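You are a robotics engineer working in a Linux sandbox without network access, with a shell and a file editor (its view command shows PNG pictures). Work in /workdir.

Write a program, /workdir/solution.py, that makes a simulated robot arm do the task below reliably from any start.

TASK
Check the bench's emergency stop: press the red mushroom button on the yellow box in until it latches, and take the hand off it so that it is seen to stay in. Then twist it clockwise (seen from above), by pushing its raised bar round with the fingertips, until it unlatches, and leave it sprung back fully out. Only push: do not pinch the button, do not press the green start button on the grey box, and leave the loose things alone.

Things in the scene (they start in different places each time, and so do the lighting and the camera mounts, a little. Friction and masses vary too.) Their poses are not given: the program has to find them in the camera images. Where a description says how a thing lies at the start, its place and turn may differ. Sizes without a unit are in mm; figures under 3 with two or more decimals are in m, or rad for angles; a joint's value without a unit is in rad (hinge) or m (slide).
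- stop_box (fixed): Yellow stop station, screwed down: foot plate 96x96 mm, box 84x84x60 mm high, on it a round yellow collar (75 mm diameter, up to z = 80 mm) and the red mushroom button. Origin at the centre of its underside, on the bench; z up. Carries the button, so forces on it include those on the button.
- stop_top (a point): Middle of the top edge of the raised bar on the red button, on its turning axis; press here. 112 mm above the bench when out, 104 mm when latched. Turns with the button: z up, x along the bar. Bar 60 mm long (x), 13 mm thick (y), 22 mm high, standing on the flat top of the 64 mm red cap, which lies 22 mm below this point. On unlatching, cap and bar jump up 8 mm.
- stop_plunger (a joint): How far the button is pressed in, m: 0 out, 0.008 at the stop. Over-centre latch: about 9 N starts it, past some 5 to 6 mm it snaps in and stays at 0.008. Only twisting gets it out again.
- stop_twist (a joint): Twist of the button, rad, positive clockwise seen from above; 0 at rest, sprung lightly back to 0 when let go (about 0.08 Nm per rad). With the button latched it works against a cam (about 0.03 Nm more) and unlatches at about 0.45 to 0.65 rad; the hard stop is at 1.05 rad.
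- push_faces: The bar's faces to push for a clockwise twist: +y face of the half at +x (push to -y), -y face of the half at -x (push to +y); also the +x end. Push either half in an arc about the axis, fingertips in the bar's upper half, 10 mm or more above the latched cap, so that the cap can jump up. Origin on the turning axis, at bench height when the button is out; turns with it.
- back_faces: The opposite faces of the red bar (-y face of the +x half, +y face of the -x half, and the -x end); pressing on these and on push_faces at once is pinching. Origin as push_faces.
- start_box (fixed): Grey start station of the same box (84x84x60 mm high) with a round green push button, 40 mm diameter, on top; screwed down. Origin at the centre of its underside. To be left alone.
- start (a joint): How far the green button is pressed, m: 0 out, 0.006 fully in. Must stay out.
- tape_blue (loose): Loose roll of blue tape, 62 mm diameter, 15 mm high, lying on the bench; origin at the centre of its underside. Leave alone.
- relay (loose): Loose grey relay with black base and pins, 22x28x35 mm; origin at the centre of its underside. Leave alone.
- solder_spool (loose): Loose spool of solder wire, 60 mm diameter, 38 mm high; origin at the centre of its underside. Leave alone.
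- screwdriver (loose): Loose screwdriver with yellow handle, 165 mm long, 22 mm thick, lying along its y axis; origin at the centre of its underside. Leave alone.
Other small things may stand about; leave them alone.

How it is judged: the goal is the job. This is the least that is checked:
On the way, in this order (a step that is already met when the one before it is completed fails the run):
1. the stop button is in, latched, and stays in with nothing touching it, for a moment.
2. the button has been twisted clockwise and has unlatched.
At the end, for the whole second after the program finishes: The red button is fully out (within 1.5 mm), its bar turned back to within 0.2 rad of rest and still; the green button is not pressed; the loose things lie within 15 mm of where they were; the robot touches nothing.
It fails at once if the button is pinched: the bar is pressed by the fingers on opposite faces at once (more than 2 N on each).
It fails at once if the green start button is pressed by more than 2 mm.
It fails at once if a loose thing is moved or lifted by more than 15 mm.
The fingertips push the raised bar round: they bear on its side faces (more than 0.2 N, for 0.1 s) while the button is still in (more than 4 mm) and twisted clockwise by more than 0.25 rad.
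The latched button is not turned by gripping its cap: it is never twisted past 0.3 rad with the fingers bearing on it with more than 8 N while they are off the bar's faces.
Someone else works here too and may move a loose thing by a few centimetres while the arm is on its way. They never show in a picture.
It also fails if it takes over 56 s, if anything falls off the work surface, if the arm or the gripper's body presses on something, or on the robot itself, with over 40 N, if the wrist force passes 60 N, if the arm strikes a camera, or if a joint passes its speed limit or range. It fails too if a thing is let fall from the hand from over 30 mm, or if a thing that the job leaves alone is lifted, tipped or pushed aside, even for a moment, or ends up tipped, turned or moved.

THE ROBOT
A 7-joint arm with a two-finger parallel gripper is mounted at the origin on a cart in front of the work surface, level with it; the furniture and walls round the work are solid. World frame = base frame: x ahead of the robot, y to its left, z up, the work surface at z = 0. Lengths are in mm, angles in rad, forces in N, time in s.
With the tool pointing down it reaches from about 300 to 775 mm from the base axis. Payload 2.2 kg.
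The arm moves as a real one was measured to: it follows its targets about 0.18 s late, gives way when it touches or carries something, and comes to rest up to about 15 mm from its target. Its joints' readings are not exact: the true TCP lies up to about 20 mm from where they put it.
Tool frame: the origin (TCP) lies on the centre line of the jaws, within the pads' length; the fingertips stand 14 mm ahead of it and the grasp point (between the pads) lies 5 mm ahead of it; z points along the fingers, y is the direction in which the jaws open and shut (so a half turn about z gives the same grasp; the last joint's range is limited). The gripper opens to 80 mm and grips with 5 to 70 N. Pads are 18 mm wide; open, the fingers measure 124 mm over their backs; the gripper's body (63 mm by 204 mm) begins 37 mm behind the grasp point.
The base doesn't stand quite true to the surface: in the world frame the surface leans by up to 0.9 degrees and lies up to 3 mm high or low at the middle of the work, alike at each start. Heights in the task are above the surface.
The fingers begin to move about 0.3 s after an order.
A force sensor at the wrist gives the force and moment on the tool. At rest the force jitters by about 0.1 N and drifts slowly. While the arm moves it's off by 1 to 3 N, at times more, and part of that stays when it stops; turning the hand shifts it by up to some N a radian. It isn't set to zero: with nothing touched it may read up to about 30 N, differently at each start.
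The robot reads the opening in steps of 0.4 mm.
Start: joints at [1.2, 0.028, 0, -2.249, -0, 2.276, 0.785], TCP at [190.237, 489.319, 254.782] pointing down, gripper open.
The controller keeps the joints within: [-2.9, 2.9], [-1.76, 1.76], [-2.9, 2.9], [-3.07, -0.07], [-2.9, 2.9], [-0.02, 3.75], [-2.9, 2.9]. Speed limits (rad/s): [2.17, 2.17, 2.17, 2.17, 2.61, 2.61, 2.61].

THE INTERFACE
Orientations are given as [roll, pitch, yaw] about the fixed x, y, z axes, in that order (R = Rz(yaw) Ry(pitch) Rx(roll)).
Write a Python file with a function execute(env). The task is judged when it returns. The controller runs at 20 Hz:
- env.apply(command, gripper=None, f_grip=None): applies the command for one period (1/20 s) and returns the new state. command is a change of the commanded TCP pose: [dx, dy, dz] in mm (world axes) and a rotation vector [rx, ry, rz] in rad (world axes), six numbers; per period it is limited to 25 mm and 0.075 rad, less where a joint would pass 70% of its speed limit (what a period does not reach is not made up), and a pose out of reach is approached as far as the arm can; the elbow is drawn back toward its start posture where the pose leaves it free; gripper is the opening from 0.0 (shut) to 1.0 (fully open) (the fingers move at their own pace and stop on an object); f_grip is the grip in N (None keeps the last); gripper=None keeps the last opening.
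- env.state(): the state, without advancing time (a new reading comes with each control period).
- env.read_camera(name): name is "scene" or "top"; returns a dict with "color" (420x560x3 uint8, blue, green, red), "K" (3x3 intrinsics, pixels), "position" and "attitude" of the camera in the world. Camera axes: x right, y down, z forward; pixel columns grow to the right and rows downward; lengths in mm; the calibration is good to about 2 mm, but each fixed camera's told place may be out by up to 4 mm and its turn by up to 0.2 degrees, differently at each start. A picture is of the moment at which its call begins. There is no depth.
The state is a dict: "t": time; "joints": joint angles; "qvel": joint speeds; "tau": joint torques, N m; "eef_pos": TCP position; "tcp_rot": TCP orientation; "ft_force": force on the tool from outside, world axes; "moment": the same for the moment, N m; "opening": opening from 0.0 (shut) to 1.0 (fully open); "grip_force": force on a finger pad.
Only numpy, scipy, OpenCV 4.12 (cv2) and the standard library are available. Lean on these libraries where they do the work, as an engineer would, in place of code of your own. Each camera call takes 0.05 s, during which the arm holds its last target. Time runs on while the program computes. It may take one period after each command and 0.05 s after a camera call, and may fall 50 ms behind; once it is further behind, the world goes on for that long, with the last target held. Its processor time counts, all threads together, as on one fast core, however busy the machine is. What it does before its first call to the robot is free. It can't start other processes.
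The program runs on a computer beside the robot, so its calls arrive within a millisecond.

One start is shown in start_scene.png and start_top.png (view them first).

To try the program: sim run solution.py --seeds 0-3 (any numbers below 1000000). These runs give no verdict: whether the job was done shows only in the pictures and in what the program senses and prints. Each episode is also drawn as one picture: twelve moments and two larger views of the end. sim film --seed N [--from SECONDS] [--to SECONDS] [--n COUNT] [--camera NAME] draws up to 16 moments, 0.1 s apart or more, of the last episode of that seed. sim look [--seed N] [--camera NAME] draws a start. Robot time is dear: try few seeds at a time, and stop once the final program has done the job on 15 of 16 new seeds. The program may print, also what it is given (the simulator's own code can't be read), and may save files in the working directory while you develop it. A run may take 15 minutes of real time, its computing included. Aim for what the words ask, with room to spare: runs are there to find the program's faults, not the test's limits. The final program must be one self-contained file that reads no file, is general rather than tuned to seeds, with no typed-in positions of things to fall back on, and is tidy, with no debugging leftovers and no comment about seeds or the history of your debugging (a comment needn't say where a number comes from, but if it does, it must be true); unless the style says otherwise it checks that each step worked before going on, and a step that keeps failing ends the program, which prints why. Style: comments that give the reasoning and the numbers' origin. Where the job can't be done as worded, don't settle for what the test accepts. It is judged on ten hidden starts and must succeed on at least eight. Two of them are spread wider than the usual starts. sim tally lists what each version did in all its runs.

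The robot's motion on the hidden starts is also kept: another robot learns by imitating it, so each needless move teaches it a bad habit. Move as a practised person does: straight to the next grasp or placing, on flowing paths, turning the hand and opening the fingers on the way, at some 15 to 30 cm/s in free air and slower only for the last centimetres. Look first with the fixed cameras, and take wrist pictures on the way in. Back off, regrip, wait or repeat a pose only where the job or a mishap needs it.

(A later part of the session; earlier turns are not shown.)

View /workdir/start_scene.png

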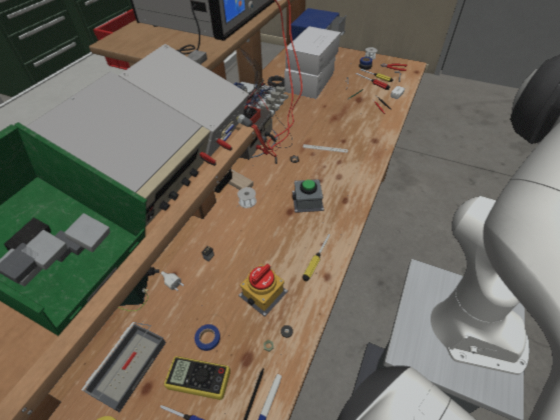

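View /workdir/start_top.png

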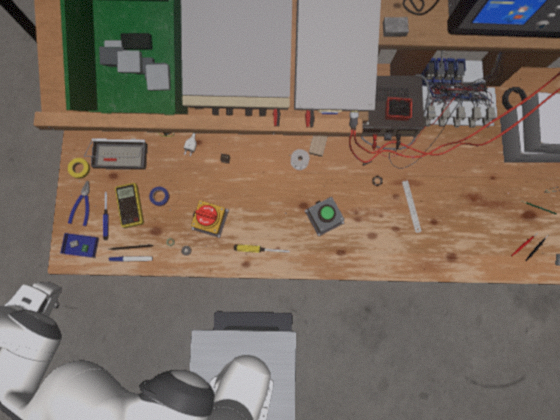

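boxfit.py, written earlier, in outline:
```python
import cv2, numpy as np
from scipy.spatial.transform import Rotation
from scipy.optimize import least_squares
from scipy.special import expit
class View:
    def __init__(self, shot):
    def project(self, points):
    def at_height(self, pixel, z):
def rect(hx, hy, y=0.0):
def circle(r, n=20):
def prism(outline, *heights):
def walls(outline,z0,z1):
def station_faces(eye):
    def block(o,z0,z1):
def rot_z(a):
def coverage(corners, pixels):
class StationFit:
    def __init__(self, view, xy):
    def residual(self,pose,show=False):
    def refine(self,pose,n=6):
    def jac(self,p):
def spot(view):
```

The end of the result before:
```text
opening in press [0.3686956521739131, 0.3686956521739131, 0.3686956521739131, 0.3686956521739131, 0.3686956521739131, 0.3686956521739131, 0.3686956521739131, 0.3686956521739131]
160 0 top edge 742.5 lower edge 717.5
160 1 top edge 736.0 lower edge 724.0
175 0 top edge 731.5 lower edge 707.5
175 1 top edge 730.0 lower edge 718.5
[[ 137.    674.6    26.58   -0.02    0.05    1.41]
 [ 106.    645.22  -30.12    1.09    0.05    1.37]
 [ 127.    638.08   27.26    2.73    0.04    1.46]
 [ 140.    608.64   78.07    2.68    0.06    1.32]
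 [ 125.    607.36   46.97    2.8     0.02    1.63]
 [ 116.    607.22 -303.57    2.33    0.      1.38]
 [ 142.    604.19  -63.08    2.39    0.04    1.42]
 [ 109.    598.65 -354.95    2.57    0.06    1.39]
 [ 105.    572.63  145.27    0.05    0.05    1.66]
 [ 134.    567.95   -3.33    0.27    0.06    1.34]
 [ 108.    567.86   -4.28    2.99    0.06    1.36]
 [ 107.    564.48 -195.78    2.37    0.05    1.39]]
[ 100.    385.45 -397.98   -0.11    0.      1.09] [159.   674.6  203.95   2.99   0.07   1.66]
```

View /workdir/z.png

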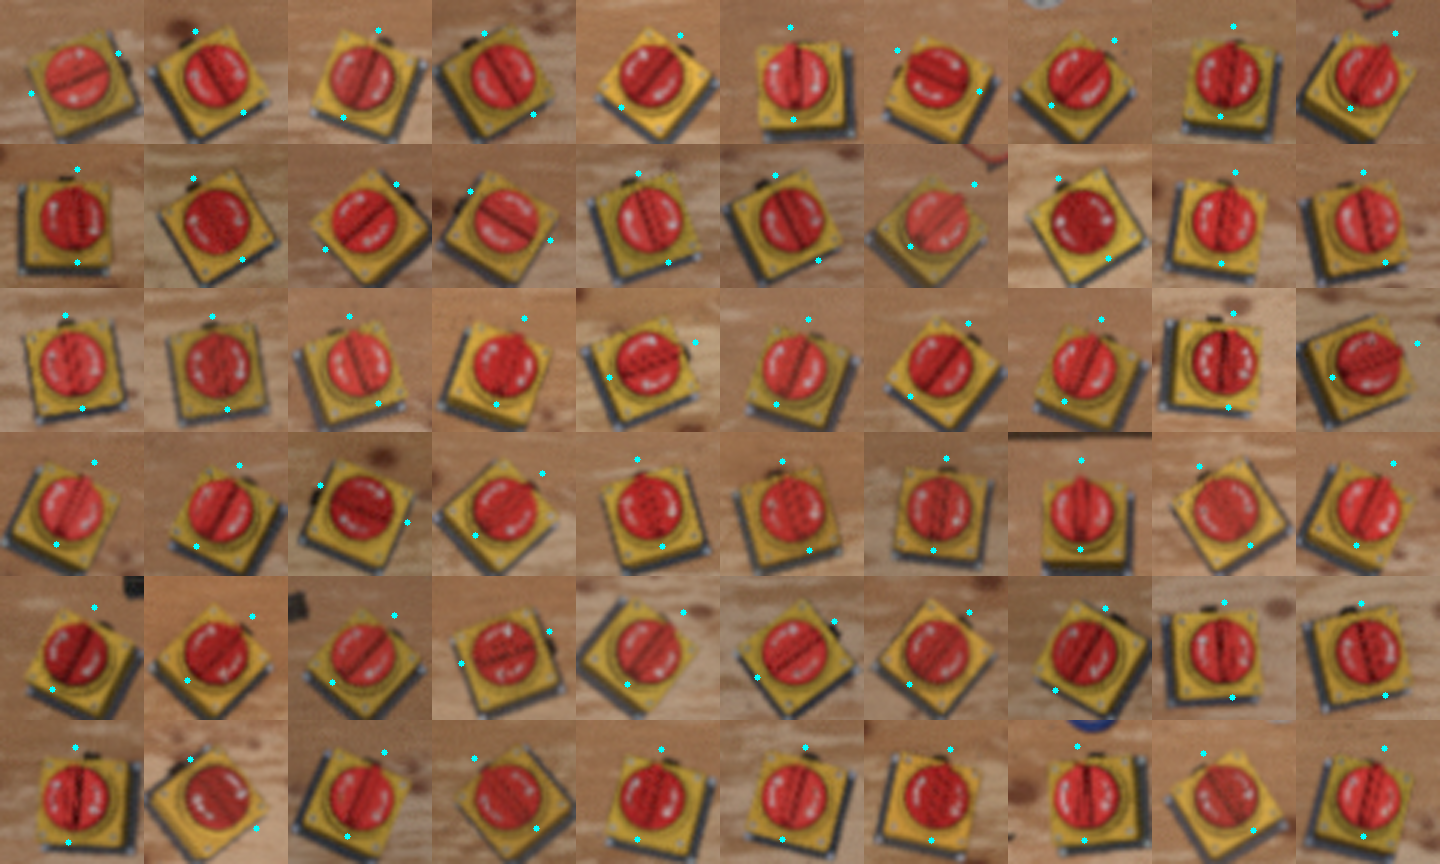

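```bash
cd /workdir; cat > cab.py <<'E'
from boxfit import *
import glob,pickle
R=[pickle.load(open(f,'rb')) for f in glob.glob('data/q_*')]
X,Y=np.meshgrid(np.arange(800,520,-1.),np.arange(-200,-700,-1.),indexing='ij');rows=[]
for z in (20,80,140,200,260):
  r=[]
  for k in (0,1):
    v=View(R[0][4][k][2]);uv=v.project(np.dstack([X,Y,X*0+z])).astype(np.float32);im=cv2.remap(v.image,uv[...,0],uv[...,1],cv2.INTER_CUBIC)
    for x in (600,700):
        for y in (-300,-400,-500,-600): cv2.circle(im,(-200-y,800-x),2,(0,255,0),-1)
    cv2.putText(im,'z=%d'%z,(5,270),0,.6,(255,255,255));r.append(im)
  red=[np.clip(((i[...,2].astype(float)-i[...,1])/(i[...,2]+1.+i[...,1])-.2)*1500,0,255) for i in r]
  r.append(np.dstack([red[0],red[0],red[1]]).astype(np.uint8));rows.append(np.hstack(r))
cv2.imwrite('z.png',np.vstack(rows))
E
python3 cab.py
```

View /workdir/z.png

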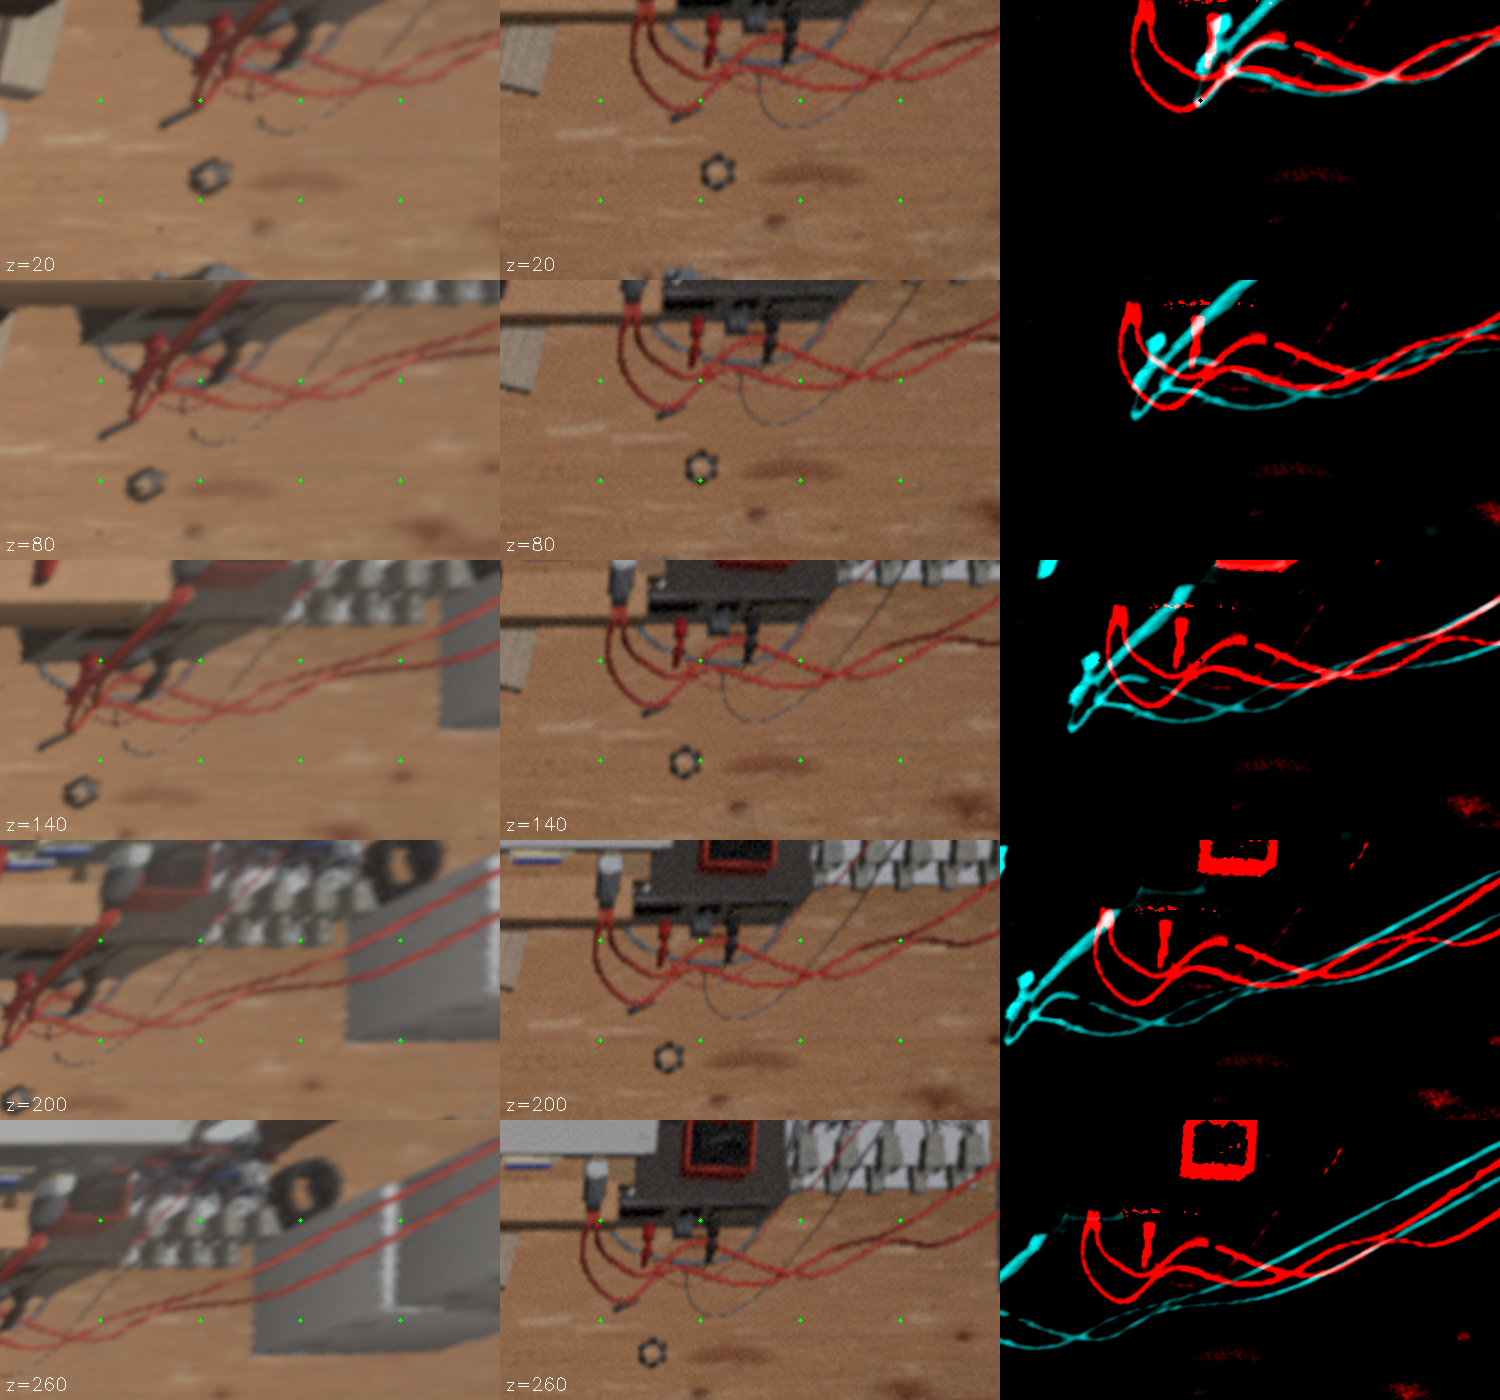

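```bash
cd /workdir; cat > solution.py <<'E'
"""Check the emergency stop: press it in, let go, twist it free, see it back out.

1. Both fixed cameras give the stop station's place and the direction of its bar.
2. The hand flies there, shutting its fingers. On the way down the cameras find the
   dark cap on the wrist, which ties the inexact joint readings to the station.
3. The shut fingertips press the bar until the latch snaps, and lift off.
4. One corner of the fingertips pushes one half of the bar round in an arc. The
   fingers stay shut throughout, so nothing is ever between them.
5. The hand withdraws, and the scene camera checks that the button is out.

Units are mm, rad, N and s. Hand positions are those of the fingertips.
"""
import cv2
import numpy as np
from scipy.interpolate import BPoly
from scipy.ndimage import map_coordinates
from scipy.optimize import least_squares
from scipy.spatial.transform import Rotation
from scipy.special import expit

DT = 0.05
UP = np.array([0.0, 0.0, 1.0])
ATTEMPTS = 3

# The button, from the task's description.
BAR_TOP, CAP_TOP, STROKE = 112.0, 90.0, 8.0
BAR_HALF_LENGTH, BAR_HALF_WIDTH = 30.0, 6.5

# Half sizes of the hand along the tool's x and y. The body's are given; the shut
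# fingers' were found by touching the bar from both sides, 9 mm above their tips.
BODY_HALF = np.array([31.5, 102.0])
FINGERS_HALF = np.array([9.0, 13.0])
# The bench's back shelf is as high as the gripper's body. Triangulating its edge
# gave x = 730; the hand stays 15 mm short of that.
KEEP_OUT_X = 715.0

# Pushing 20 mm from the axis takes about 4 N (0.08 Nm at unlatching) and leaves
# room for error both towards the axis and towards the bar's end.
PUSH_RADIUS = 20.0
# Below the latched bar's top: in its upper half, 14 mm above the cap, which
# jumps by 8 mm.
PUSH_DEPTH = 8.0
# Between the latest unlatching (0.65) and the hard stop (1.05).
TWIST = 0.88
# Room between fingers and bar while they come down beside it.
SIDE_GAP = 9.0


class Failure(Exception):
    """A step cannot be done; the message says why."""


def rot_z(angle):
    c, s = np.cos(angle), np.sin(angle)
    return np.array([[c, -s, 0], [s, c, 0], [0, 0, 1]])


# ---------------------------------------------------------------- kinematics

# The Franka Panda's modified DH table (a, d, twist in quarter turns). With the TCP
# 205.6 mm along the last axis it reproduces the robot's own "eef_pos".
DH = [(0, 333, 0), (0, 0, -1), (0, 316, 1), (82.5, 0, 1), (-82.5, 384, -1), (0, 0, 1), (88, 0, 1)]
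TCP_REACH = 205.6
TIP_REACH = TCP_REACH + 14.0
# True minus read joint angles, fitted to pictures and touches from eight starts.
# Only a first guess: calibrate() estimates them afresh in every run.
USUAL_OFFSETS = np.array([-0.4, 10.3, 8.8, -5.8, 12.6, -5.8, 0.0]) / 1000


def link_frames(joints):
    frame, frames = np.eye(4), []
    for (a, d, quarter), q in zip(DH, joints):
        ca, sa, c, s = 1 - abs(quarter), quarter, np.cos(q), np.sin(q)
        frame = frame @ np.array([[c, -s, 0, a],
                                  [s * ca, c * ca, -sa, -d * sa],
                                  [s * sa, c * sa, ca, d * ca],
                                  [0, 0, 0, 1]])
        frames.append(frame)
    return np.array(frames)


def fingertips(joints):
    last = link_frames(joints)[6]
    return last[:3, 3] + TIP_REACH * last[:3, 2]


def jacobian(joints):
    """The TCP's, in m and rad."""
    frames = link_frames(joints)
    axes, origins = frames[:, :3, 2], frames[:, :3, 3]
    tcp = origins[6] + TCP_REACH * axes[6]
    return np.vstack([np.cross(axes, tcp - origins).T / 1000, axes.T])


# -------------------------------------------------------------------- vision

class View:
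    """One picture, its camera, and the joint readings at that moment."""

    def __init__(self, shot, joints):
        self.image = shot["color"]
        self.K = np.asarray(shot["K"], float)
        self.origin = np.asarray(shot["position"], float)
        self.R = Rotation.from_euler("xyz", shot["attitude"]).as_matrix()
        self.joints = np.asarray(joints, float)

    def project(self, points, mount_error=np.zeros(6)):
        """Pixels of world points; mount_error is the camera's shift and small turn."""
        rays = np.asarray(points, float) - self.origin - mount_error[:3]
        if mount_error[3:].any():
            rays = rays + np.cross(mount_error[3:], rays)
        q = rays @ self.R @ self.K.T
        return q[..., :2] / q[..., 2:]

    def at_height(self, pixel, z):
        ray = self.R @ np.linalg.solve(self.K, [pixel[0], pixel[1], 1.0])
        return self.origin + ray * (z - self.origin[2]) / ray[2]

    def mask(self, points):
        """The pixels within the outline of a convex set of world points."""
        mask = np.zeros(self.image.shape[:2], np.uint8)
        cv2.fillConvexPoly(mask, cv2.convexHull(self.project(points).round().astype(np.int32)), 1)
        return mask


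def rectangle(half_x, half_y, y=0.0):
    return np.array([[1, 1], [-1, 1], [-1, -1], [1, -1]]) * [half_x, half_y] + [0, y]


def circle(radius):
    angles = np.linspace(0, 2 * np.pi, 20, endpoint=False)
    return radius * np.c_[np.cos(angles), np.sin(angles)]


def prism(outline, *heights):
    return np.vstack([np.c_[outline, np.full(len(outline), z)] for z in heights])


def block_faces(outline, bottom, top, eye):
    """The walls of a centred block that face the eye, then its lid."""
    edges = [outline[[i, (i + 1) % 4]] for i in range(4)]
    walls = [prism(e, bottom, top) for e in edges if e.mean(0) @ (eye[:2] - e.mean(0)) > 0]
    return walls + [prism(outline, top)]


def station_faces(eye, x, y, yaw, depth=0.0, twist=0.0):
    """The station as convex patches of one colour each, the hindmost first."""
    foot = np.array([x, y, 0.0])
    R_box, R_bar = rot_z(yaw), rot_z(yaw - twist)
    box = [prism(rectangle(48, 48), 0, 4),
           *block_faces(rectangle(42, 42), 4, 60, (eye - foot) @ R_box),
           prism(circle(37.5), 60, 80), prism(circle(37.5), 80)]
    # The two narrow strips stand for the white arrows printed beside the bar.
    cap, top = CAP_TOP - depth, BAR_TOP - depth
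    button = [prism(circle(32), 80, cap), prism(circle(32), cap),
              prism(rectangle(12, 2.5, 20), cap), prism(rectangle(12, 2.5, -20), cap),
              *block_faces(rectangle(BAR_HALF_LENGTH, BAR_HALF_WIDTH), cap, top, (eye - foot) @ R_bar)]
    return [f @ R_box.T + foot for f in box] + [f @ R_bar.T + foot for f in button]


class StationFit:
    """Compares a drawn station with a picture, within the outline of `region`.

    The button is only some 20 pixels wide, so the whole drawing is matched rather
    than single features. Each patch takes whatever colour suits it best, which
    makes the match independent of the lighting.
    """

    def __init__(self, view, region):
        self.view = view
        rows, columns = np.nonzero(view.mask(region))
        self.pixels = np.array([columns, rows], np.float32)
        self.colours = view.image[rows, columns].astype(float)

    def coverage(self, face):
        """Each pixel's share in a patch, its edge about as soft as in the pictures."""
        hull = cv2.convexHull(self.view.project(face).astype(np.float32))[:, 0]
        edges = np.roll(hull, -1, 0) - hull
        normals = np.c_[edges[:, 1], -edges[:, 0]] / (np.hypot(*edges.T)[:, None] + 1e-6)
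        outside = (normals @ self.pixels - (normals * hull).sum(1)[:, None]).max(0)
        return expit(-outside / 0.45)

    def residual(self, pose):
        background, shares = np.ones(len(self.colours)), []
        for face in reversed(station_faces(self.view.origin, *pose)):
            shares.append(background * self.coverage(face))
            background = background - shares[-1]
        A = np.array(shares + [background])
        paint = np.linalg.solve(A @ A.T + 1e-3 * np.eye(len(A)), A @ self.colours)
        return (A.T @ paint - self.colours).ravel()

    def misfit(self, pose):
        """The share of the picture's variance that the drawing leaves unexplained."""
        return np.mean(self.residual(pose) ** 2) / self.colours.var(0).mean()

    def refine(self, pose, free):
        """Best (x, y, yaw, depth, twist) near `pose`, changing only the `free` entries."""
        steps = np.diag([10, 10, 0.3, 10, 0.3])[free]
        # Solved for 1 + change, as scipy's difference steps are relative ones.
        fit = least_squares(lambda v: self.residual(pose + (v - 1) @ steps), np.ones(len(free)),
                            diff_step=0.03, ftol=1e-3, max_nfev=10)
        return pose + (fit.x - 1) @ steps


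def spot_candidates(top):
    """Yields places on the bench that show red ringed by yellow, the likeliest first."""
    # All of the bench that the arm can reach, at the button's height.
    bench = top.mask(prism(rectangle(220, 600) + [KEEP_OUT_X - 220, 0], CAP_TOP)) > 0
    blue, green, red = cv2.split(top.image.astype(np.float32) + 5)

    def tint(a, b):
        # Taken against the bench's own tint, so that the light's colour drops out.
        ratio = (a - b) / (a + b)
        return np.clip((ratio - np.median(ratio[bench]) - 0.05) / 0.2, 0, 1)

    redness, yellowness = tint(red, green), tint(green, blue)
    # From above, the cap is about 22 pixels wide and the box about 30.
    score = cv2.GaussianBlur(redness, (0, 0), 7) ** 2 * cv2.blur(yellowness, (37, 37)) * bench
    for _ in range(4):
        peak = cv2.minMaxLoc(score)[3]
        yield top.at_height(peak, CAP_TOP)[:2]
        cv2.circle(score, peak, 25, 0, -1)


def find_station(views):
    """The station's pose (x, y, yaw, depth, twist) according to each camera."""
    for xy in spot_candidates(views["top"]):
        region = np.vstack([prism(circle(76) + xy, 0, 60), prism(circle(44) + xy, BAR_TOP)])
        fits = {name: StationFit(view, region) for name, view in views.items()}
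        trials = [np.r_[xy, yaw, 0, 0] for yaw in np.linspace(0, np.pi, 12, endpoint=False)]
        top = fits["top"].refine(min(trials, key=fits["top"].misfit), [0, 1, 2])
        poses = {"top": top, "scene": fits["scene"].refine(top, [0, 1, 2])}
        # The box looks alike every quarter turn; both cameras judge where the bar lies.
        misfit, turn = min((np.mean([fits[n].misfit(poses[n] + [0, 0, t, 0, 0]) for n in fits]), t)
                           for t in (0, np.pi / 2))
        # The mounts' errors and the bench's height account for up to about 15 mm.
        apart = poses["top"] - poses["scene"]
        if misfit < 0.35 and np.hypot(*apart[:2]) < 25 and abs(apart[2]) < 0.15:
            return {name: pose + [0, 0, turn, 0, 0] for name, pose in poses.items()}
    raise Failure("the cameras do not show the stop station")


def read_button(view, pose):
    """The button's depth and twist in a picture, and how badly the drawing fits it."""
    fit = StationFit(view, prism(circle(38) + pose[:2], 70, BAR_TOP))
    trials = [pose + [0, 0, 0, depth, 0] for depth in (0, STROKE)]
    best = fit.refine(min(trials, key=fit.misfit), [3, 4])
    return np.array([best[3], best[4], fit.misfit(best)])


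def wrist_cap_rim(joints):
    """Points round the dark cap on top of the wrist.

    With the hand over the button the forearm hides the fingers, but both cameras
    see this cap. Its ellipse in link 6's frame was fitted along with USUAL_OFFSETS.
    """
    angles = np.linspace(0, 2 * np.pi, 40, endpoint=False)[:, None]
    rim = [87.9, 72.9, 0] + np.cos(angles) * [34.2, -7.1, 0] + np.sin(angles) * [0, 0, 33.4]
    frame = link_frames(joints)[5]
    return rim @ frame[:3, :3].T + frame[:3, 3]


def find_wrist_cap(view):
    """The rim's (edge pixels, outward normals, which were found), or None if unseen."""
    rim = view.project(wrist_cap_rim(view.joints + USUAL_OFFSETS))
    tangents = np.roll(rim, -1, 0) - np.roll(rim, 1, 0)
    normals = np.c_[tangents[:, 1], -tangents[:, 0]] / np.hypot(*tangents.T)[:, None]
    normals *= np.sign(np.sum(normals * (rim - rim.mean(0))))
    light = cv2.GaussianBlur(view.image.max(2).astype(np.float32), (0, 0), 0.6) + 10

    def sample(pixels):
        return map_coordinates(light, [pixels[..., 1], pixels[..., 0]], order=1, mode="nearest")

    # Slide the rim to where it is evenly dark inside and lighter outside. 16 pixels
    # cover a 20 mm error even where the wrist is nearest to a camera.
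    shifts = np.mgrid[-16:17, -16:17].reshape(2, -1).T[:, None]
    inside = np.log(sample(rim - 1.5 * normals + shifts))
    outside = np.log(sample(rim + 1.5 * normals + shifts))
    score = np.clip(outside - inside, -0.4, 0.4).mean(1) - inside.std(1)
    rim = rim + shifts[score.argmax()]

    # Then take the middle of the steepest rise along each normal.
    across = np.linspace(-3, 3, 25)
    profiles = sample(rim[:, None] + across[:, None] * normals[:, None])
    rise = profiles[:, 4:] - profiles[:, :-4]
    steepest, places = rise.argmax(1), np.arange(rise.shape[1])
    found = (rise.max(1) > 0.15 * profiles[:, 0]) & (steepest > 0) & (steepest < places[-1])
    if score.max() < 0.12 or found.sum() < 24:
        return None
    weights = np.maximum(rise - 0.6 * rise.max(1, keepdims=True), 0)
    weights *= abs(places - steepest[:, None]) <= 5
    return rim + (weights @ across[2:-2] / (weights.sum(1) + 1e-9))[:, None] * normals, normals, found


def calibrate(poses, views):
    """Joint offsets and the station's foot point that explain all pictures best.

    Each camera's mount error shifts wrist and station alike, so fitting them
    together gives the one relative to the other to 1 or 2 mm.
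    """
    caps = {name: find_wrist_cap(view) for name, view in views.items()}
    if all(cap is None for cap in caps.values()):
        return None
    foot = np.r_[(poses["top"][:2] + poses["scene"][:2]) / 2, 0]
    # Unknowns in standard deviations: joints (5 mrad is 3 mm at the hand), the two
    # mounts (stated as up to 4 mm and 0.2 degrees), the station (z: the bench's lean).
    mount_spread = [2.3] * 3 + [0.002] * 3
    spread = np.r_[[0.005] * 7, mount_spread, mount_spread, 20, 20, 3]
    # The station's fit pins down its middle best; its height is only assumed.
    middle = 65 * UP

    def residual(unknowns):
        offsets, *mounts, shift = np.split(unknowns * spread, [7, 13, 19])
        terms = [unknowns]
        for (name, view), mount in zip(views.items(), mounts):
            seen = view.project(np.r_[poses[name][:2], 0] + middle)
            terms.append((view.project(foot + shift + middle, mount) - seen) / 0.25)
            if caps[name] is not None:
                edges, normals, found = caps[name]
                rim = view.project(wrist_cap_rim(view.joints + USUAL_OFFSETS + offsets), mount)
                miss = ((rim - edges) * normals).sum(1)[found]
                terms.append(miss / np.sqrt(1 + 2 * abs(miss)))  # stray edges count for less
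        return np.concatenate(terms)

    best = least_squares(residual, np.zeros(len(spread)), method="lm", ftol=1e-2).x * spread
    return USUAL_OFFSETS + best[:7], foot + best[19:]


# -------------------------------------------------------------------- motion

class Arm:
    """Leads the shut fingertips along paths, the hand pointing down.

    The arm is soft (about 0.7 N/mm) and its joints rub, so left to itself it
    sticks some 5 mm short, which is much beside a 13 mm bar. Each command is
    therefore led by the stretch that friction and the wanted push will take up,
    and a slow feedback trims the rest.
    """

    # A spring-and-friction model that replays logged motions to about 1 mm.
    JOINT_STIFFNESS = np.diag([40.0, 30, 50, 25, 35, 25, 10])
    TOOL_STIFFNESS = np.diag([360.0] * 3 + [13.5] * 3)
    FRICTION = np.array([1.0, 0.6, 0.6, 1.4, 1.0, 0.45, 0.45])
    ELBOW_RETURN = 0.034  # per period, of the third joint's angle
    # Where the hand ought to be by now, as weights on the last targets, oldest first.
    LAG = np.array([0.05, 0.10, 0.15, 0.20, 0.22, 0.18, 0.10])
    PER_SI = np.array([1000.0] * 3 + [1.0] * 3)
    # Moment per side force at the fingertips in logged pushes, m. In motion the
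    # moment is several times quieter than the force reading.
    LEVER = 0.205

    def __init__(self, env):
        self.env = env
        self.offsets = USUAL_OFFSETS
        self.loads = []
        self.take(env.state())
        self.tare(self.loads)
        self.target, self.speed = self.tip, 0.0
        self.yaw = self.state["tcp_rot"][2]
        self.command = np.r_[self.state["eef_pos"], 0, 0, self.yaw]
        self.recent = [self.target] * len(self.LAG)
        self.trim = np.zeros(3)
        self.sliding = np.zeros(7)

    def take(self, state):
        self.state = state
        self.tip = fingertips(state["joints"] + self.offsets)
        moment = np.asarray(state["moment"]) / self.LEVER
        self.loads.append(np.array([-moment[1], moment[0], state["ft_force"][2]]))

    def tare(self, loads):
        self.zero = np.median(loads, axis=0)

    @property
    def force(self):
        """Force on the fingertips."""
        return self.loads[-1] - self.zero

    def set_offsets(self, offsets):
        """Adopts new joint offsets, relabelling the targets so that nothing jumps."""
        change = fingertips(self.state["joints"] + offsets) - self.tip
        self.offsets, self.tip, self.target = offsets, self.tip + change, self.target + change
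        self.recent = [point + change for point in self.recent]

    def look(self, camera):
        joints = self.env.state()["joints"]
        view = View(self.env.read_camera(camera), joints)
        self.recent = self.recent[1:] + [self.target]
        self.take(self.env.state())
        return view

    def step(self, target, yaw=None, push=np.zeros(3), feedback=True):
        """One period towards `target`, ready to exert the force `push` there."""
        yaw = self.yaw if yaw is None else yaw
        # At speed the error is mostly lag, which needs no correcting. The gains are
        # low because the arm's delay makes it swing at about three times these.
        pace = np.linalg.norm(self.recent[-1] - self.recent[0]) / (6 * DT)
        error = (self.LAG @ self.recent - self.tip) * feedback / (1 + (pace / 60) ** 2)
        self.trim = np.clip(self.trim + 0.08 * error, -15, 15)

        # Which way each joint is about to slide, counting the elbow's own return.
        joints = self.state["joints"]
        J = jacobian(joints)
        elbow = np.linalg.svd(J)[2][-1]
        move = np.r_[target - self.target + 0.08 * error, 0, 0, yaw - self.yaw] / self.PER_SI
        turns = np.linalg.pinv(J) @ move - self.ELBOW_RETURN * elbow * elbow[2] * joints[2]
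        self.sliding = np.clip(self.sliding + np.clip(turns / 0.001, -0.7, 0.7), -1, 1)
        torques = self.FRICTION * self.sliding + J[:3].T @ push
        stretch = J @ np.linalg.solve(self.JOINT_STIFFNESS + J.T @ self.TOOL_STIFFNESS @ J, torques)

        tcp = target + self.state["eef_pos"] - self.tip + self.trim + 0.3 * error
        change = np.r_[tcp, 0, 0, yaw] + stretch * self.PER_SI - self.command
        # The controller drops what exceeds its limits, so stay just inside them.
        change /= max(1, np.linalg.norm(change[:3]) / 24, np.linalg.norm(change[3:]) / 0.07)
        before, after = (Rotation.from_euler("zxy", c[[5, 3, 4]])
                         for c in (self.command, self.command + change))
        order = np.r_[change[:3], (after * before.inv()).as_rotvec()]
        self.take(self.env.apply(order, gripper=0.0, f_grip=20))

        self.command = self.command + change
        self.speed = np.linalg.norm(target - self.target) / DT
        self.target, self.yaw = np.array(target), yaw
        self.recent = self.recent[1:] + [self.target]

    def path(self, points, cruise, end_speed=0.0, accel=450.0):
        """Targets, one per period, on the Bezier curve from here by way of `points`."""
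        curve = BPoly(np.array([self.target, *points])[:, None], [0, 1])(np.linspace(0, 1, 200))
        arc = np.r_[0, np.cumsum(np.linalg.norm(np.diff(curve, axis=0), axis=1))]
        speed, gain, places = self.speed, accel * DT, [0.0]
        while places[-1] < arc[-1]:
            braking = np.sqrt(end_speed ** 2 + 2 * accel * (arc[-1] - places[-1]) + gain ** 2) - gain
            speed = min(cruise, speed + gain, max(braking, end_speed, 5))
            places.append(places[-1] + speed * DT)
        return np.array([np.interp(places[1:], arc, coordinate) for coordinate in curve.T]).T

    def feel(self, direction, speed, distance, threshold):
        """Moves on in a straight line until something resists; says whether it did."""
        for _ in range(int(distance / (speed * DT))):
            if -self.force @ direction > threshold:
                return True
            self.step(self.target + direction * speed * DT)
        return False

    def settle(self):
        for _ in range(4):  # the arm's lag
            self.step(self.target)


# ------------------------------------------------------------------ the task

class Push:
    """The geometry of pushing one half of the bar with the hand at a fixed yaw."""

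    def __init__(self, bar_yaw, hand_yaw):
        self.hand_yaw = hand_yaw
        self.along, self.normal, _ = rot_z(bar_yaw).T
        corners = prism(rectangle(*FINGERS_HALF), 0) @ rot_z(hand_yaw).T
        # The corner that leads at the end of the twist, and how far the bar has
        # turned away from the fingers' flat side by then.
        self.corner = corners[np.argmin(corners @ rot_z(-TWIST) @ self.normal)]
        self.end_angle = (hand_yaw - bar_yaw + TWIST) % (np.pi / 2)
        # How far another corner stands ahead of it at the start; normally nothing.
        self.overhang = self.corner @ self.normal - np.min(corners @ self.normal)

    def place(self, twist):
        """Where the fingertips are, from the axis, while they hold the bar at `twist`."""
        return rot_z(-twist) @ (PUSH_RADIUS * self.along + BAR_HALF_WIDTH * self.normal) - self.corner

    @property
    def start(self):
        return self.place(0) + (self.overhang + SIDE_GAP) * self.normal

    def cost(self, foot):
        # One corner should do all the pushing. If the fingers' flat side came to
        # lie along the bar, it would catch the bar's end (early in the twist, which
        # is harmless) or reach past the axis to the wrong face (late, which jams).
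        flat = max(0, TWIST + 0.12 - self.end_angle) + 5 * max(0, self.end_angle - 1.28)
        furthest = max(0, self.start[0], self.place(TWIST / 2)[0], self.place(TWIST)[0])
        body = abs(rot_z(self.hand_yaw)[0, :2]) @ BODY_HALF
        intrusion = max(0, foot[0] + furthest + body - KEEP_OUT_X)
        return intrusion + 10 * flat + abs(self.hand_yaw) + self.place(TWIST / 2)[0] / 500


def plan_push(foot, bar_yaw):
    """Chooses the half to push and the hand's yaw, its long side roughly along the bench."""
    options = [Push(bar_yaw + half, yaw) for half in (0, np.pi) for yaw in np.linspace(-0.8, 0.8, 33)]
    return min(options, key=lambda push: push.cost(foot))


def approach(arm, foot, yaw, poses):
    """Flies over the button, calibrating on the way down; returns the station's foot."""
    # Level with the start the hand clears everything on the bench, and the shelf.
    above = foot + 255 * UP
    targets = arm.path([above, above, foot + (BAR_TOP + 50) * UP], cruise=280, end_speed=90)
    share = np.minimum(1, np.arange(1, len(targets) + 1) / (0.8 * len(targets)))
    yaws = arm.yaw + (yaw - arm.yaw) * share ** 2 * (3 - 2 * share)
    # A picture holds the target for a period; taken apart, the two are hardly felt.
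    cameras = {len(targets) - 4: "scene", len(targets) - 1: "top"}
    views = {}
    for i, (target, turned) in enumerate(zip(targets, yaws)):
        arm.step(target, turned)
        if i in cameras:
            views[cameras[i]] = arm.look(cameras[i])
    result = calibrate(poses, views)
    if result is None:
        arm.settle()
        result = calibrate(poses, {name: arm.look(name) for name in views})
    if result is None:
        raise Failure("neither camera shows the wrist, so the hand cannot be placed")
    offsets, foot = result
    arm.set_offsets(offsets)
    return foot


def press(arm, foot):
    """Presses until the latch snaps; returns the latched bar's top, or None."""
    top = foot + BAR_TOP * UP
    arm.tare(arm.loads[-5:])
    for target in arm.path([top + 25 * UP, top + 6 * UP], cruise=90, end_speed=30, accel=200):
        if arm.force[2] > 5:
            break
        arm.step(target)
    # 5 N is above the sensor's error in motion and below the 9 N that start the
    # button. The search ends short of the cap, 22 mm further down.
    if not arm.feel(-UP, speed=30, distance=27, threshold=5):
        return None
    arm.tare(arm.loads[-9:-2])
    touched = arm.tip[2]
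    # The force is raised at 24 N/s; the latch goes at about 11 N.
    for load in np.arange(2, 28, 1.2):
        arm.step(arm.target, push=-load * UP, feedback=False)
        # Past the snap (5 to 6 mm) the force comes back only at the stop.
        bottomed = touched - arm.tip[2] > STROKE - 1.5 and arm.force[2] > 8
        if bottomed:
            break
    # Under load the contact gives by about half a millimetre.
    latched = np.r_[foot[:2], arm.tip[2] + 0.5]
    for share in (0.6, 0.3, 0):
        arm.step(arm.target, push=-share * load * UP, feedback=False)
    return latched if bottomed else None


def hop(arm, top, start):
    """Lifts the hand clear of the bar and brings it down beside it, at `start`.

    Returns "followed" if the button came up with the fingers, "landed" if they
    came down on it, else "clear". It is untouched meanwhile for well over a second.
    """
    lift = np.r_[arm.target[:2], top[2]]
    over = np.r_[start[:2], top[2]]
    points = [lift + 26 * UP, lift + 32 * UP, over + 32 * UP, over + 15 * UP, start]
    arm.speed, risen, followed = 0.0, False, False
    for target in arm.path(points, cruise=100, end_speed=15, accel=300):
        arm.step(target)
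        height = arm.tip[2] - top[2]
        if risen and followed:
            return "followed"
        if risen and arm.force[2] > 5:
            return "landed"
        # An unlatched button would press on the rising fingers with about 9 N.
        followed |= not risen and height > 3 and arm.force[2] > 5
        risen |= height > STROKE + 2
    return "clear"


def twist(arm, top, push):
    """Pushes the bar round; returns "turned", "missed", "landed" or "jammed"."""
    # The cam holds the bar with 1.5 N at this radius, so 0.8 N is felt before it turns.
    if not arm.feel(-push.normal, speed=25, distance=SIDE_GAP + 14, threshold=0.8):
        return "landed" if arm.force[2] > 5 else "missed"
    # The touch tells how the bar really lies crosswise.
    axis = top - PUSH_DEPTH * UP
    crosswise = (arm.tip - axis - push.place(0)) @ push.normal - push.overhang
    axis = axis + np.clip(crosswise, -5, 5) * push.normal
    # The target is ahead of the hand already: join the arc there.
    first = (axis + push.place(0) - arm.target) @ push.normal / PUSH_RADIUS
    stray = arm.target - axis - push.place(first)
    load = np.zeros(3)
    # 0.7 rad/s, then five periods for the hand to catch up.
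    for angle in np.r_[np.arange(first + 0.035, TWIST, 0.035), [TWIST] * 5]:
        # Make up for most of the arm's give; all of it would be unstable. Vertically
        # it is less, or the fingers would dive when the bar's drag lets go.
        load += 0.3 * (-arm.force * [0.7, 0.7, 0.35] - load)
        stray *= 0.85
        arm.step(axis + push.place(angle) + stray, push=load)
        # Twice what twisting takes: the hard stop if late, a push too near the axis if early.
        if np.hypot(*arm.force[:2]) > 10:
            return "turned" if angle > 0.7 else "jammed"
    return "turned"


def withdraw(arm, top, push, camera):
    """Lets the bar go and leaves the scene camera a free view of the button."""
    # Rising as they back off, the fingers help the button out rather than holding it in.
    back = rot_z(-TWIST) @ push.normal
    rise = 100.0
    # The line of sight must pass under the gripper's body, 42 mm above the tips;
    # where it is too steep for that, the hand also moves away along the bench.
    sight = camera - top
    clear = (rise + 42) * np.hypot(*sight[:2]) / sight[2]
    aside = np.clip(BODY_HALF[1] + 45 - clear, 0, 90) * np.sign(sight[1])
    end = np.r_[arm.target[0], min(top[1], arm.target[1]) - aside, top[2] + rise]
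    points = [arm.target + 10 * back + 14 * UP, arm.target + 10 * back + 60 * UP, end]
    arm.speed = 0.0
    for target in arm.path(points, cruise=200):
        arm.step(target)
    arm.settle()


def button_is_out(arm, pose, first_view):
    """Compares the button with the first picture, which cancels the drawing's errors."""
    at_first = read_button(first_view, pose)
    for _ in range(ATTEMPTS):
        depth, turn, extra_misfit = read_button(arm.look("scene"), pose) - at_first
        if extra_misfit < 0.1 and abs(turn) < 0.15:
            print(f"button seen {depth:.1f} mm in, {turn:.2f} rad from rest")
            return depth < 3
        # Hidden by the arm, or the bar still swings: give it room and time.
        for target in arm.path([arm.target + [-15, -35, 25]], cruise=150):
            arm.step(target)
        arm.settle()
    raise Failure("the button cannot be seen at rest")


def lift_off(arm, height):
    """Straight up, before another attempt."""
    arm.speed = 0.0
    for target in arm.path([np.r_[arm.target[:2], height]], cruise=120):
        arm.step(target)
    arm.settle()


def latch(arm, foot, push, poses):
    """Latches the button and hops beside the bar; returns its top and hop()'s word."""
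    for _ in range(ATTEMPTS):
        foot = approach(arm, foot, push.hand_yaw, poses)
        top = press(arm, foot)
        if top is not None:
            arrival = hop(arm, top, top + push.start - PUSH_DEPTH * UP)
            if arrival != "followed":
                return top, arrival
        print("the button did not latch")
        lift_off(arm, foot[2] + BAR_TOP + 60)
    raise Failure("the button does not latch")


def check_stop(env):
    arm = Arm(env)
    views = {name: arm.look(name) for name in ("scene", "top")}
    poses = find_station(views)
    x, y, bar_yaw = (poses["scene"][:3] + poses["top"][:3]) / 2
    foot = np.array([x, y, 0.0])
    push = plan_push(foot, bar_yaw)

    top, arrival = latch(arm, foot, push, poses)
    print("the button latched and stayed in")

    for attempt in range(ATTEMPTS):
        if attempt:
            arrival = hop(arm, top, top + push.start - PUSH_DEPTH * UP)
        outcome = twist(arm, top, push) if arrival == "clear" else "landed"
        if outcome in ("turned", "jammed"):
            withdraw(arm, top, push, views["scene"].origin)
            if button_is_out(arm, poses["scene"], views["scene"]):
                return
        print(f"the button is still in (push: {outcome})")
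        # Each mishap tells which way the bar really lies. A full turn without effect
        # means that the fingers ran off its end.
        top = top + 5 * {"landed": push.normal, "jammed": push.along}.get(outcome, -push.along)
    lift_off(arm, top[2] + 100)
    raise Failure("the button does not unlatch")


def execute(env):
    try:
        check_stop(env)
        print("done: the stop latched, was twisted free and is out again")
    except Failure as reason:
        print(f"stopped: {reason}")
E
cat > off.py <<'E'
import solution as S, numpy as np, pickle, glob, time, cv2
np.set_printoptions(precision=2,suppress=True,linewidth=170)
for f in sorted(glob.glob('data/q_*')):
    pt,ps,res,log,pics=pickle.load(open(f,'rb'))
    V=lambda i:S.View(pics[i][2],pics[i][1]['joints'])
    t=[time.process_time()]
    views={'scene':V(0),'top':V(1)}; poses=S.find_station(views); t.append(time.process_time())
    p=S.plan_push(np.r_[pt[:2],0],poses['top'][2]); t.append(time.process_time())
    off,foot=S.calibrate(poses,{'scene':V(4),'top':V(5)}); t.append(time.process_time())
    a=S.read_button(V(0),poses['scene']);b=S.read_button(V(-2),poses['scene']); t.append(time.process_time())
    st=[l[-1] for l in log if l[0]=='top'][-1]
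    gt=np.r_[res['C'][:2],res['press'][2]+8.6]-14*S.UP+S.fingertips(st['joints']+off)-S.fingertips(st['joints'])
    print(f[7:-4],poses['top'][:3]-pt,poses['scene'][:3]-ps,'err',foot+112*S.UP-gt,a,b-a,'yaw %.2f end %.2f'%(p.hand_yaw,p.end_angle),np.diff(t))
ref=pics[1][2]; D=np.load('dist.npy'); orb=cv2.SIFT_create();k0,d0=orb.detectAndCompute(ref['color'],None);o=[]
for row in D:
    im=cv2.imread('looks/top_%d.png'%row[0]);k,d=orb.detectAndCompute(im,None);m=cv2.BFMatcher(crossCheck=True).match(d,d0)
    H,_=cv2.findHomography(np.float32([k[a.queryIdx].pt for a in m]),np.float32([k0[a.trainIdx].pt for a in m]),cv2.RANSAC,1.5)
    v=S.View(dict(ref,color=cv2.warpPerspective(im,H,(560,420))),np.zeros(7)); r=[]
    for xy in list(S.spot_candidates(v))[:2]:
        fit=S.StationFit(v,np.vstack([S.prism(S.circle(76) + xy, 0, 60), S.prism(S.circle(44) + xy, 112)]))
        q=fit.refine(min([np.r_[xy, y, 0, 0] for y in np.linspace(0, np.pi, 12, endpoint=False)],key=fit.misfit),[0,1,2]); r+=[np.hypot(*(xy-q[:2])),np.hypot(*(q[:2]-row[1:3])),abs((q[2]-row[3]+1.57)%np.pi-1.57),fit.misfit(q)]
    p=S.plan_push(np.r_[row[1:3],0],row[3]); o.append(r+[p.hand_yaw,p.end_angle,p.overhang,p.cost(row[1:3])])
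o=np.array(o);print(o.min(0),o.max(0),sep='\n'); print(np.c_[D[:,:4],o[:,-4:]][o[:,-1]>.8])
E
OMP_NUM_THREADS=1 python3 off.py
```

```text
442_-359 [-0.02 -0.06  0.  ] [-0.02  0.08 -0.  ] err [ 1.18  0.97 -1.53] [-0.04  0.03  0.12] [0.05 0.03 0.01] yaw -0.30 end 1.27 [0.11 0.   0.05 0.04]
478_-36 [ 0.05  0.   -0.  ] [-0.01  0.1  -0.  ] err [ 0.83  0.06 -2.35] [0.44 0.02 0.13] [-0.23  0.06  0.01] yaw 0.15 end 1.02 [0.1  0.   0.05 0.04]
478_218 [-0.02 -0.07 -0.  ] [-0.09  0.1  -0.  ] err [-0.52 -0.64  1.52] [0.77 0.03 0.15] [-0.26  0.05  0.06] yaw 0.45 end 1.00 [0.09 0.   0.04 0.04]
485_-286 [ 0. -0. -0.] [-0.04 -0.22  0.  ] err [ 0.83  1.13 -2.06] [-0.34  0.02  0.13] [0.16 0.06 0.  ] yaw 0.00 end 1.14 [0.13 0.   0.05 0.04]
514_-312 [-0.   -0.02  0.  ] [-0.02  0.12 -0.  ] err [ 1.44  0.53 -0.91] [0.47 0.05 0.11] [0.15 0.05 0.  ] yaw 0.00 end 1.04 [0.1  0.   0.04 0.05]
643_-7 [0.04 0.   0.  ] [-0.09  0.11 -0.  ] err [ 2.49 -1.09  1.91] [3.5  0.01 0.13] [0.46 0.04 0.01] yaw -0.40 end 1.23 [0.11 0.   0.05 0.07]
[ 0.3   3.2   0.    0.1   0.5  73.49  0.02  0.36 -0.65  0.95 -0.   -0.06]
[  5.2    8.13   0.03   0.36  27.52 850.32   1.57   0.89   0.65   1.28   0.     0.61]
[]
```

```bash
cd /workdir; python3 - <<'E'
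s=open('solution.py').read()
s=s.replace('''according to each camera."""
    for xy''','''according to each camera."""
    # The station leaves a misfit of 0.1 to 0.35, other things mostly far more.
    best, least = None, 0.5
    for xy''')
s=s.replace('''        if misfit < 0.35 and np.hypot(*apart[:2]) < 25 and abs(apart[2]) < 0.15:
            return {name: pose + [0, 0, turn, 0, 0] for name, pose in poses.items()}
    raise Failure("the cameras do not show the stop station")
''','''        if misfit < least and np.hypot(*apart[:2]) < 25 and abs(apart[2]) < 0.15:
            best, least = {name: pose + [0, 0, turn, 0, 0] for name, pose in poses.items()}, misfit
        if least < 0.3:
            break
    if best is None:
        raise Failure("the cameras do not show the stop station")
    return best
''')
s=s.replace('''    # Level with the start the hand clears everything on the bench, and the shelf.
    above = foot + 255 * UP
''','''    # Staying at its height until it is nearly there, the hand clears all on the bench.
    above = np.r_[foot[:2], arm.target[2]]
''').replace("foot[2] + BAR_TOP + 60","foot[2] + BAR_TOP + 90")
open('solution.py','w').write(s)
E
cat > wrap.txt <<'E'

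import pickle
LOG=[];PICS=[];INFO={'tag':''}
_step=Arm.step;_look=Arm.look
def step(self,target,*a,**k):
    _step(self,target,*a,**k); LOG.append((INFO['tag'],self.target.copy(),self.tip.copy(),self.force.copy(),self.command.copy(),self.state))
def look(self,c):
    v=_look(self,c); PICS.append((c,v.__dict__)); return v
Arm.step=step;Arm.look=look
def tagged(name):
    f=globals()[name]
    def g(*a,**k):
        INFO['tag']=name; r=f(*a,**k)
        if name=='plan_push': INFO['push']=dict(r.__dict__,p0=r.place(0),p1=r.place(TWIST))
        elif name=='twist': INFO['top']=a[1]; INFO['twist']=r
        else: INFO[name]=r
        return r
    globals()[name]=g
for n in ('find_station','plan_push','approach','calibrate','press','hop','twist','withdraw'): tagged(n)
_ex=execute
def execute(env):
    _ex(env); p=INFO['push']; top=INFO['top']; np.set_printoptions(precision=1,suppress=True)
    T=[l for l in LOG if l[0]=='twist']; c=[l for l in T if l[3]@p['normal']>.8][0]
    print('foot',INFO['approach'],'yaw %.2f end %.2f'%(p['hand_yaw'],p['end_angle']),'z err %.1f'%(top[2]-INFO['approach'][2]-104),'cross %.1f'%((c[2]-top-p['p0'])@p['normal']),
      'depth %.1f..%.1f'%(top[2]-max(l[2][2] for l in T if l[5]['t']>=c[5]['t']),top[2]-min(l[2][2] for l in T if l[5]['t']>=c[5]['t'])),'Fmax %.1f'%max(np.hypot(*l[3][:2]) for l in T),'offs',(INFO['calibrate'][0]-USUAL_OFFSETS)*1000)
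    pickle.dump((INFO,LOG,PICS),open('data/r_%d_%d.pkl'%tuple(INFO['approach'][:2]),'wb'))
E
cat solution.py wrap.txt > dev.py
cat > short.txt <<'E'
_tw=twist;N=[0]
def twist(*a):
    global TWIST
    N[0]+=1; old=TWIST
    if N[0]==1: TWIST=0.25
    r=_tw(*a); TWIST=old; return r
E
cat solution.py short.txt wrap.txt > dev2.py
sim run dev.py --seeds 137,116; sim run dev2.py --seeds 7,1
```

```text
seed 137: ran (10.82 s, 0.17 s of it while the program computed)
  peaks (forces smoothed over 0.04 s; joint_speed as a share of its limit): {'wrist_N': 18.47, 'joint_speed': 0.32}
  printed:
    the button latched and stayed in
    button seen 0.4 mm in, 0.06 rad from rest
    done: the stop latched, was twisted free and is out again
    foot [674.5  27.   -0.3] yaw 0.10 end 1.01 z err 0.3 cross -0.4 depth 5.0..7.5 Fmax 5.3 offs [-0.2  1.4 -0.1 -3.4  0.  -0.2 -0. ]
seed 116: ran (11.32 s, 0.12 s of it while the program computed)
  peaks (forces smoothed over 0.04 s; joint_speed as a share of its limit): {'wrist_N': 18.91, 'joint_speed': 0.39}
  printed:
    the button latched and stayed in
    button seen 0.1 mm in, 0.05 rad from rest
    done: the stop latched, was twisted free and is out again
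    foot [ 606.7 -303.7    0.3] yaw -0.45 end 1.25 z err 1.9 cross -1.2 depth 4.0..7.4 Fmax 4.4 offs [ 0.   1.3  0.2 -2.5  0.3  0.3 -0. ]
seed 116 drawn, picture: /workdir/pics/film_14_116.png
seed 137 drawn, picture: /workdir/pics/film_14_137.png
2 run
seed 7: ran (13.99 s, 0.09 s of it while the program computed)
  peaks (forces smoothed over 0.04 s; joint_speed as a share of its limit): {'wrist_N': 19.24, 'joint_speed': 0.23}
  printed:
    the button latched and stayed in
    button seen 7.7 mm in, 0.03 rad from rest
    the button is still in (push: turned)
    button seen -0.2 mm in, 0.05 rad from rest
    done: the stop latched, was twisted free and is out again
    foot [480.4 219.   -1.4] yaw 0.45 end 1.00 z err -0.7 cross -0.4 depth 6.5..11.4 Fmax 4.6 offs [ 1.  -1.2  0.8 -1.4 -0.1  0.4  0. ]
seed 1: ran (14.57 s, 0.22 s of it while the program computed)
  peaks (forces smoothed over 0.04 s; joint_speed as a share of its limit): {'wrist_N': 19.54, 'joint_speed': 0.29}
  printed:
    the button latched and stayed in
    button seen 6.0 mm in, 0.05 rad from rest
    the button is still in (push: turned)
    button seen 0.4 mm in, 0.04 rad from rest
    done: the stop latched, was twisted free and is out again
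    foot [644.3  -8.    0.3] yaw -0.40 end 1.24 z err -0.9 cross -0.3 depth 3.4..10.5 Fmax 7.0 offs [ 1.6  1.9  1.6 -1.9 -0.2 -1.  -0. ]
seed 1 drawn, picture: /workdir/pics/film_16_1.png
seed 7 drawn, picture: /workdir/pics/film_16_7.png
2 run
```

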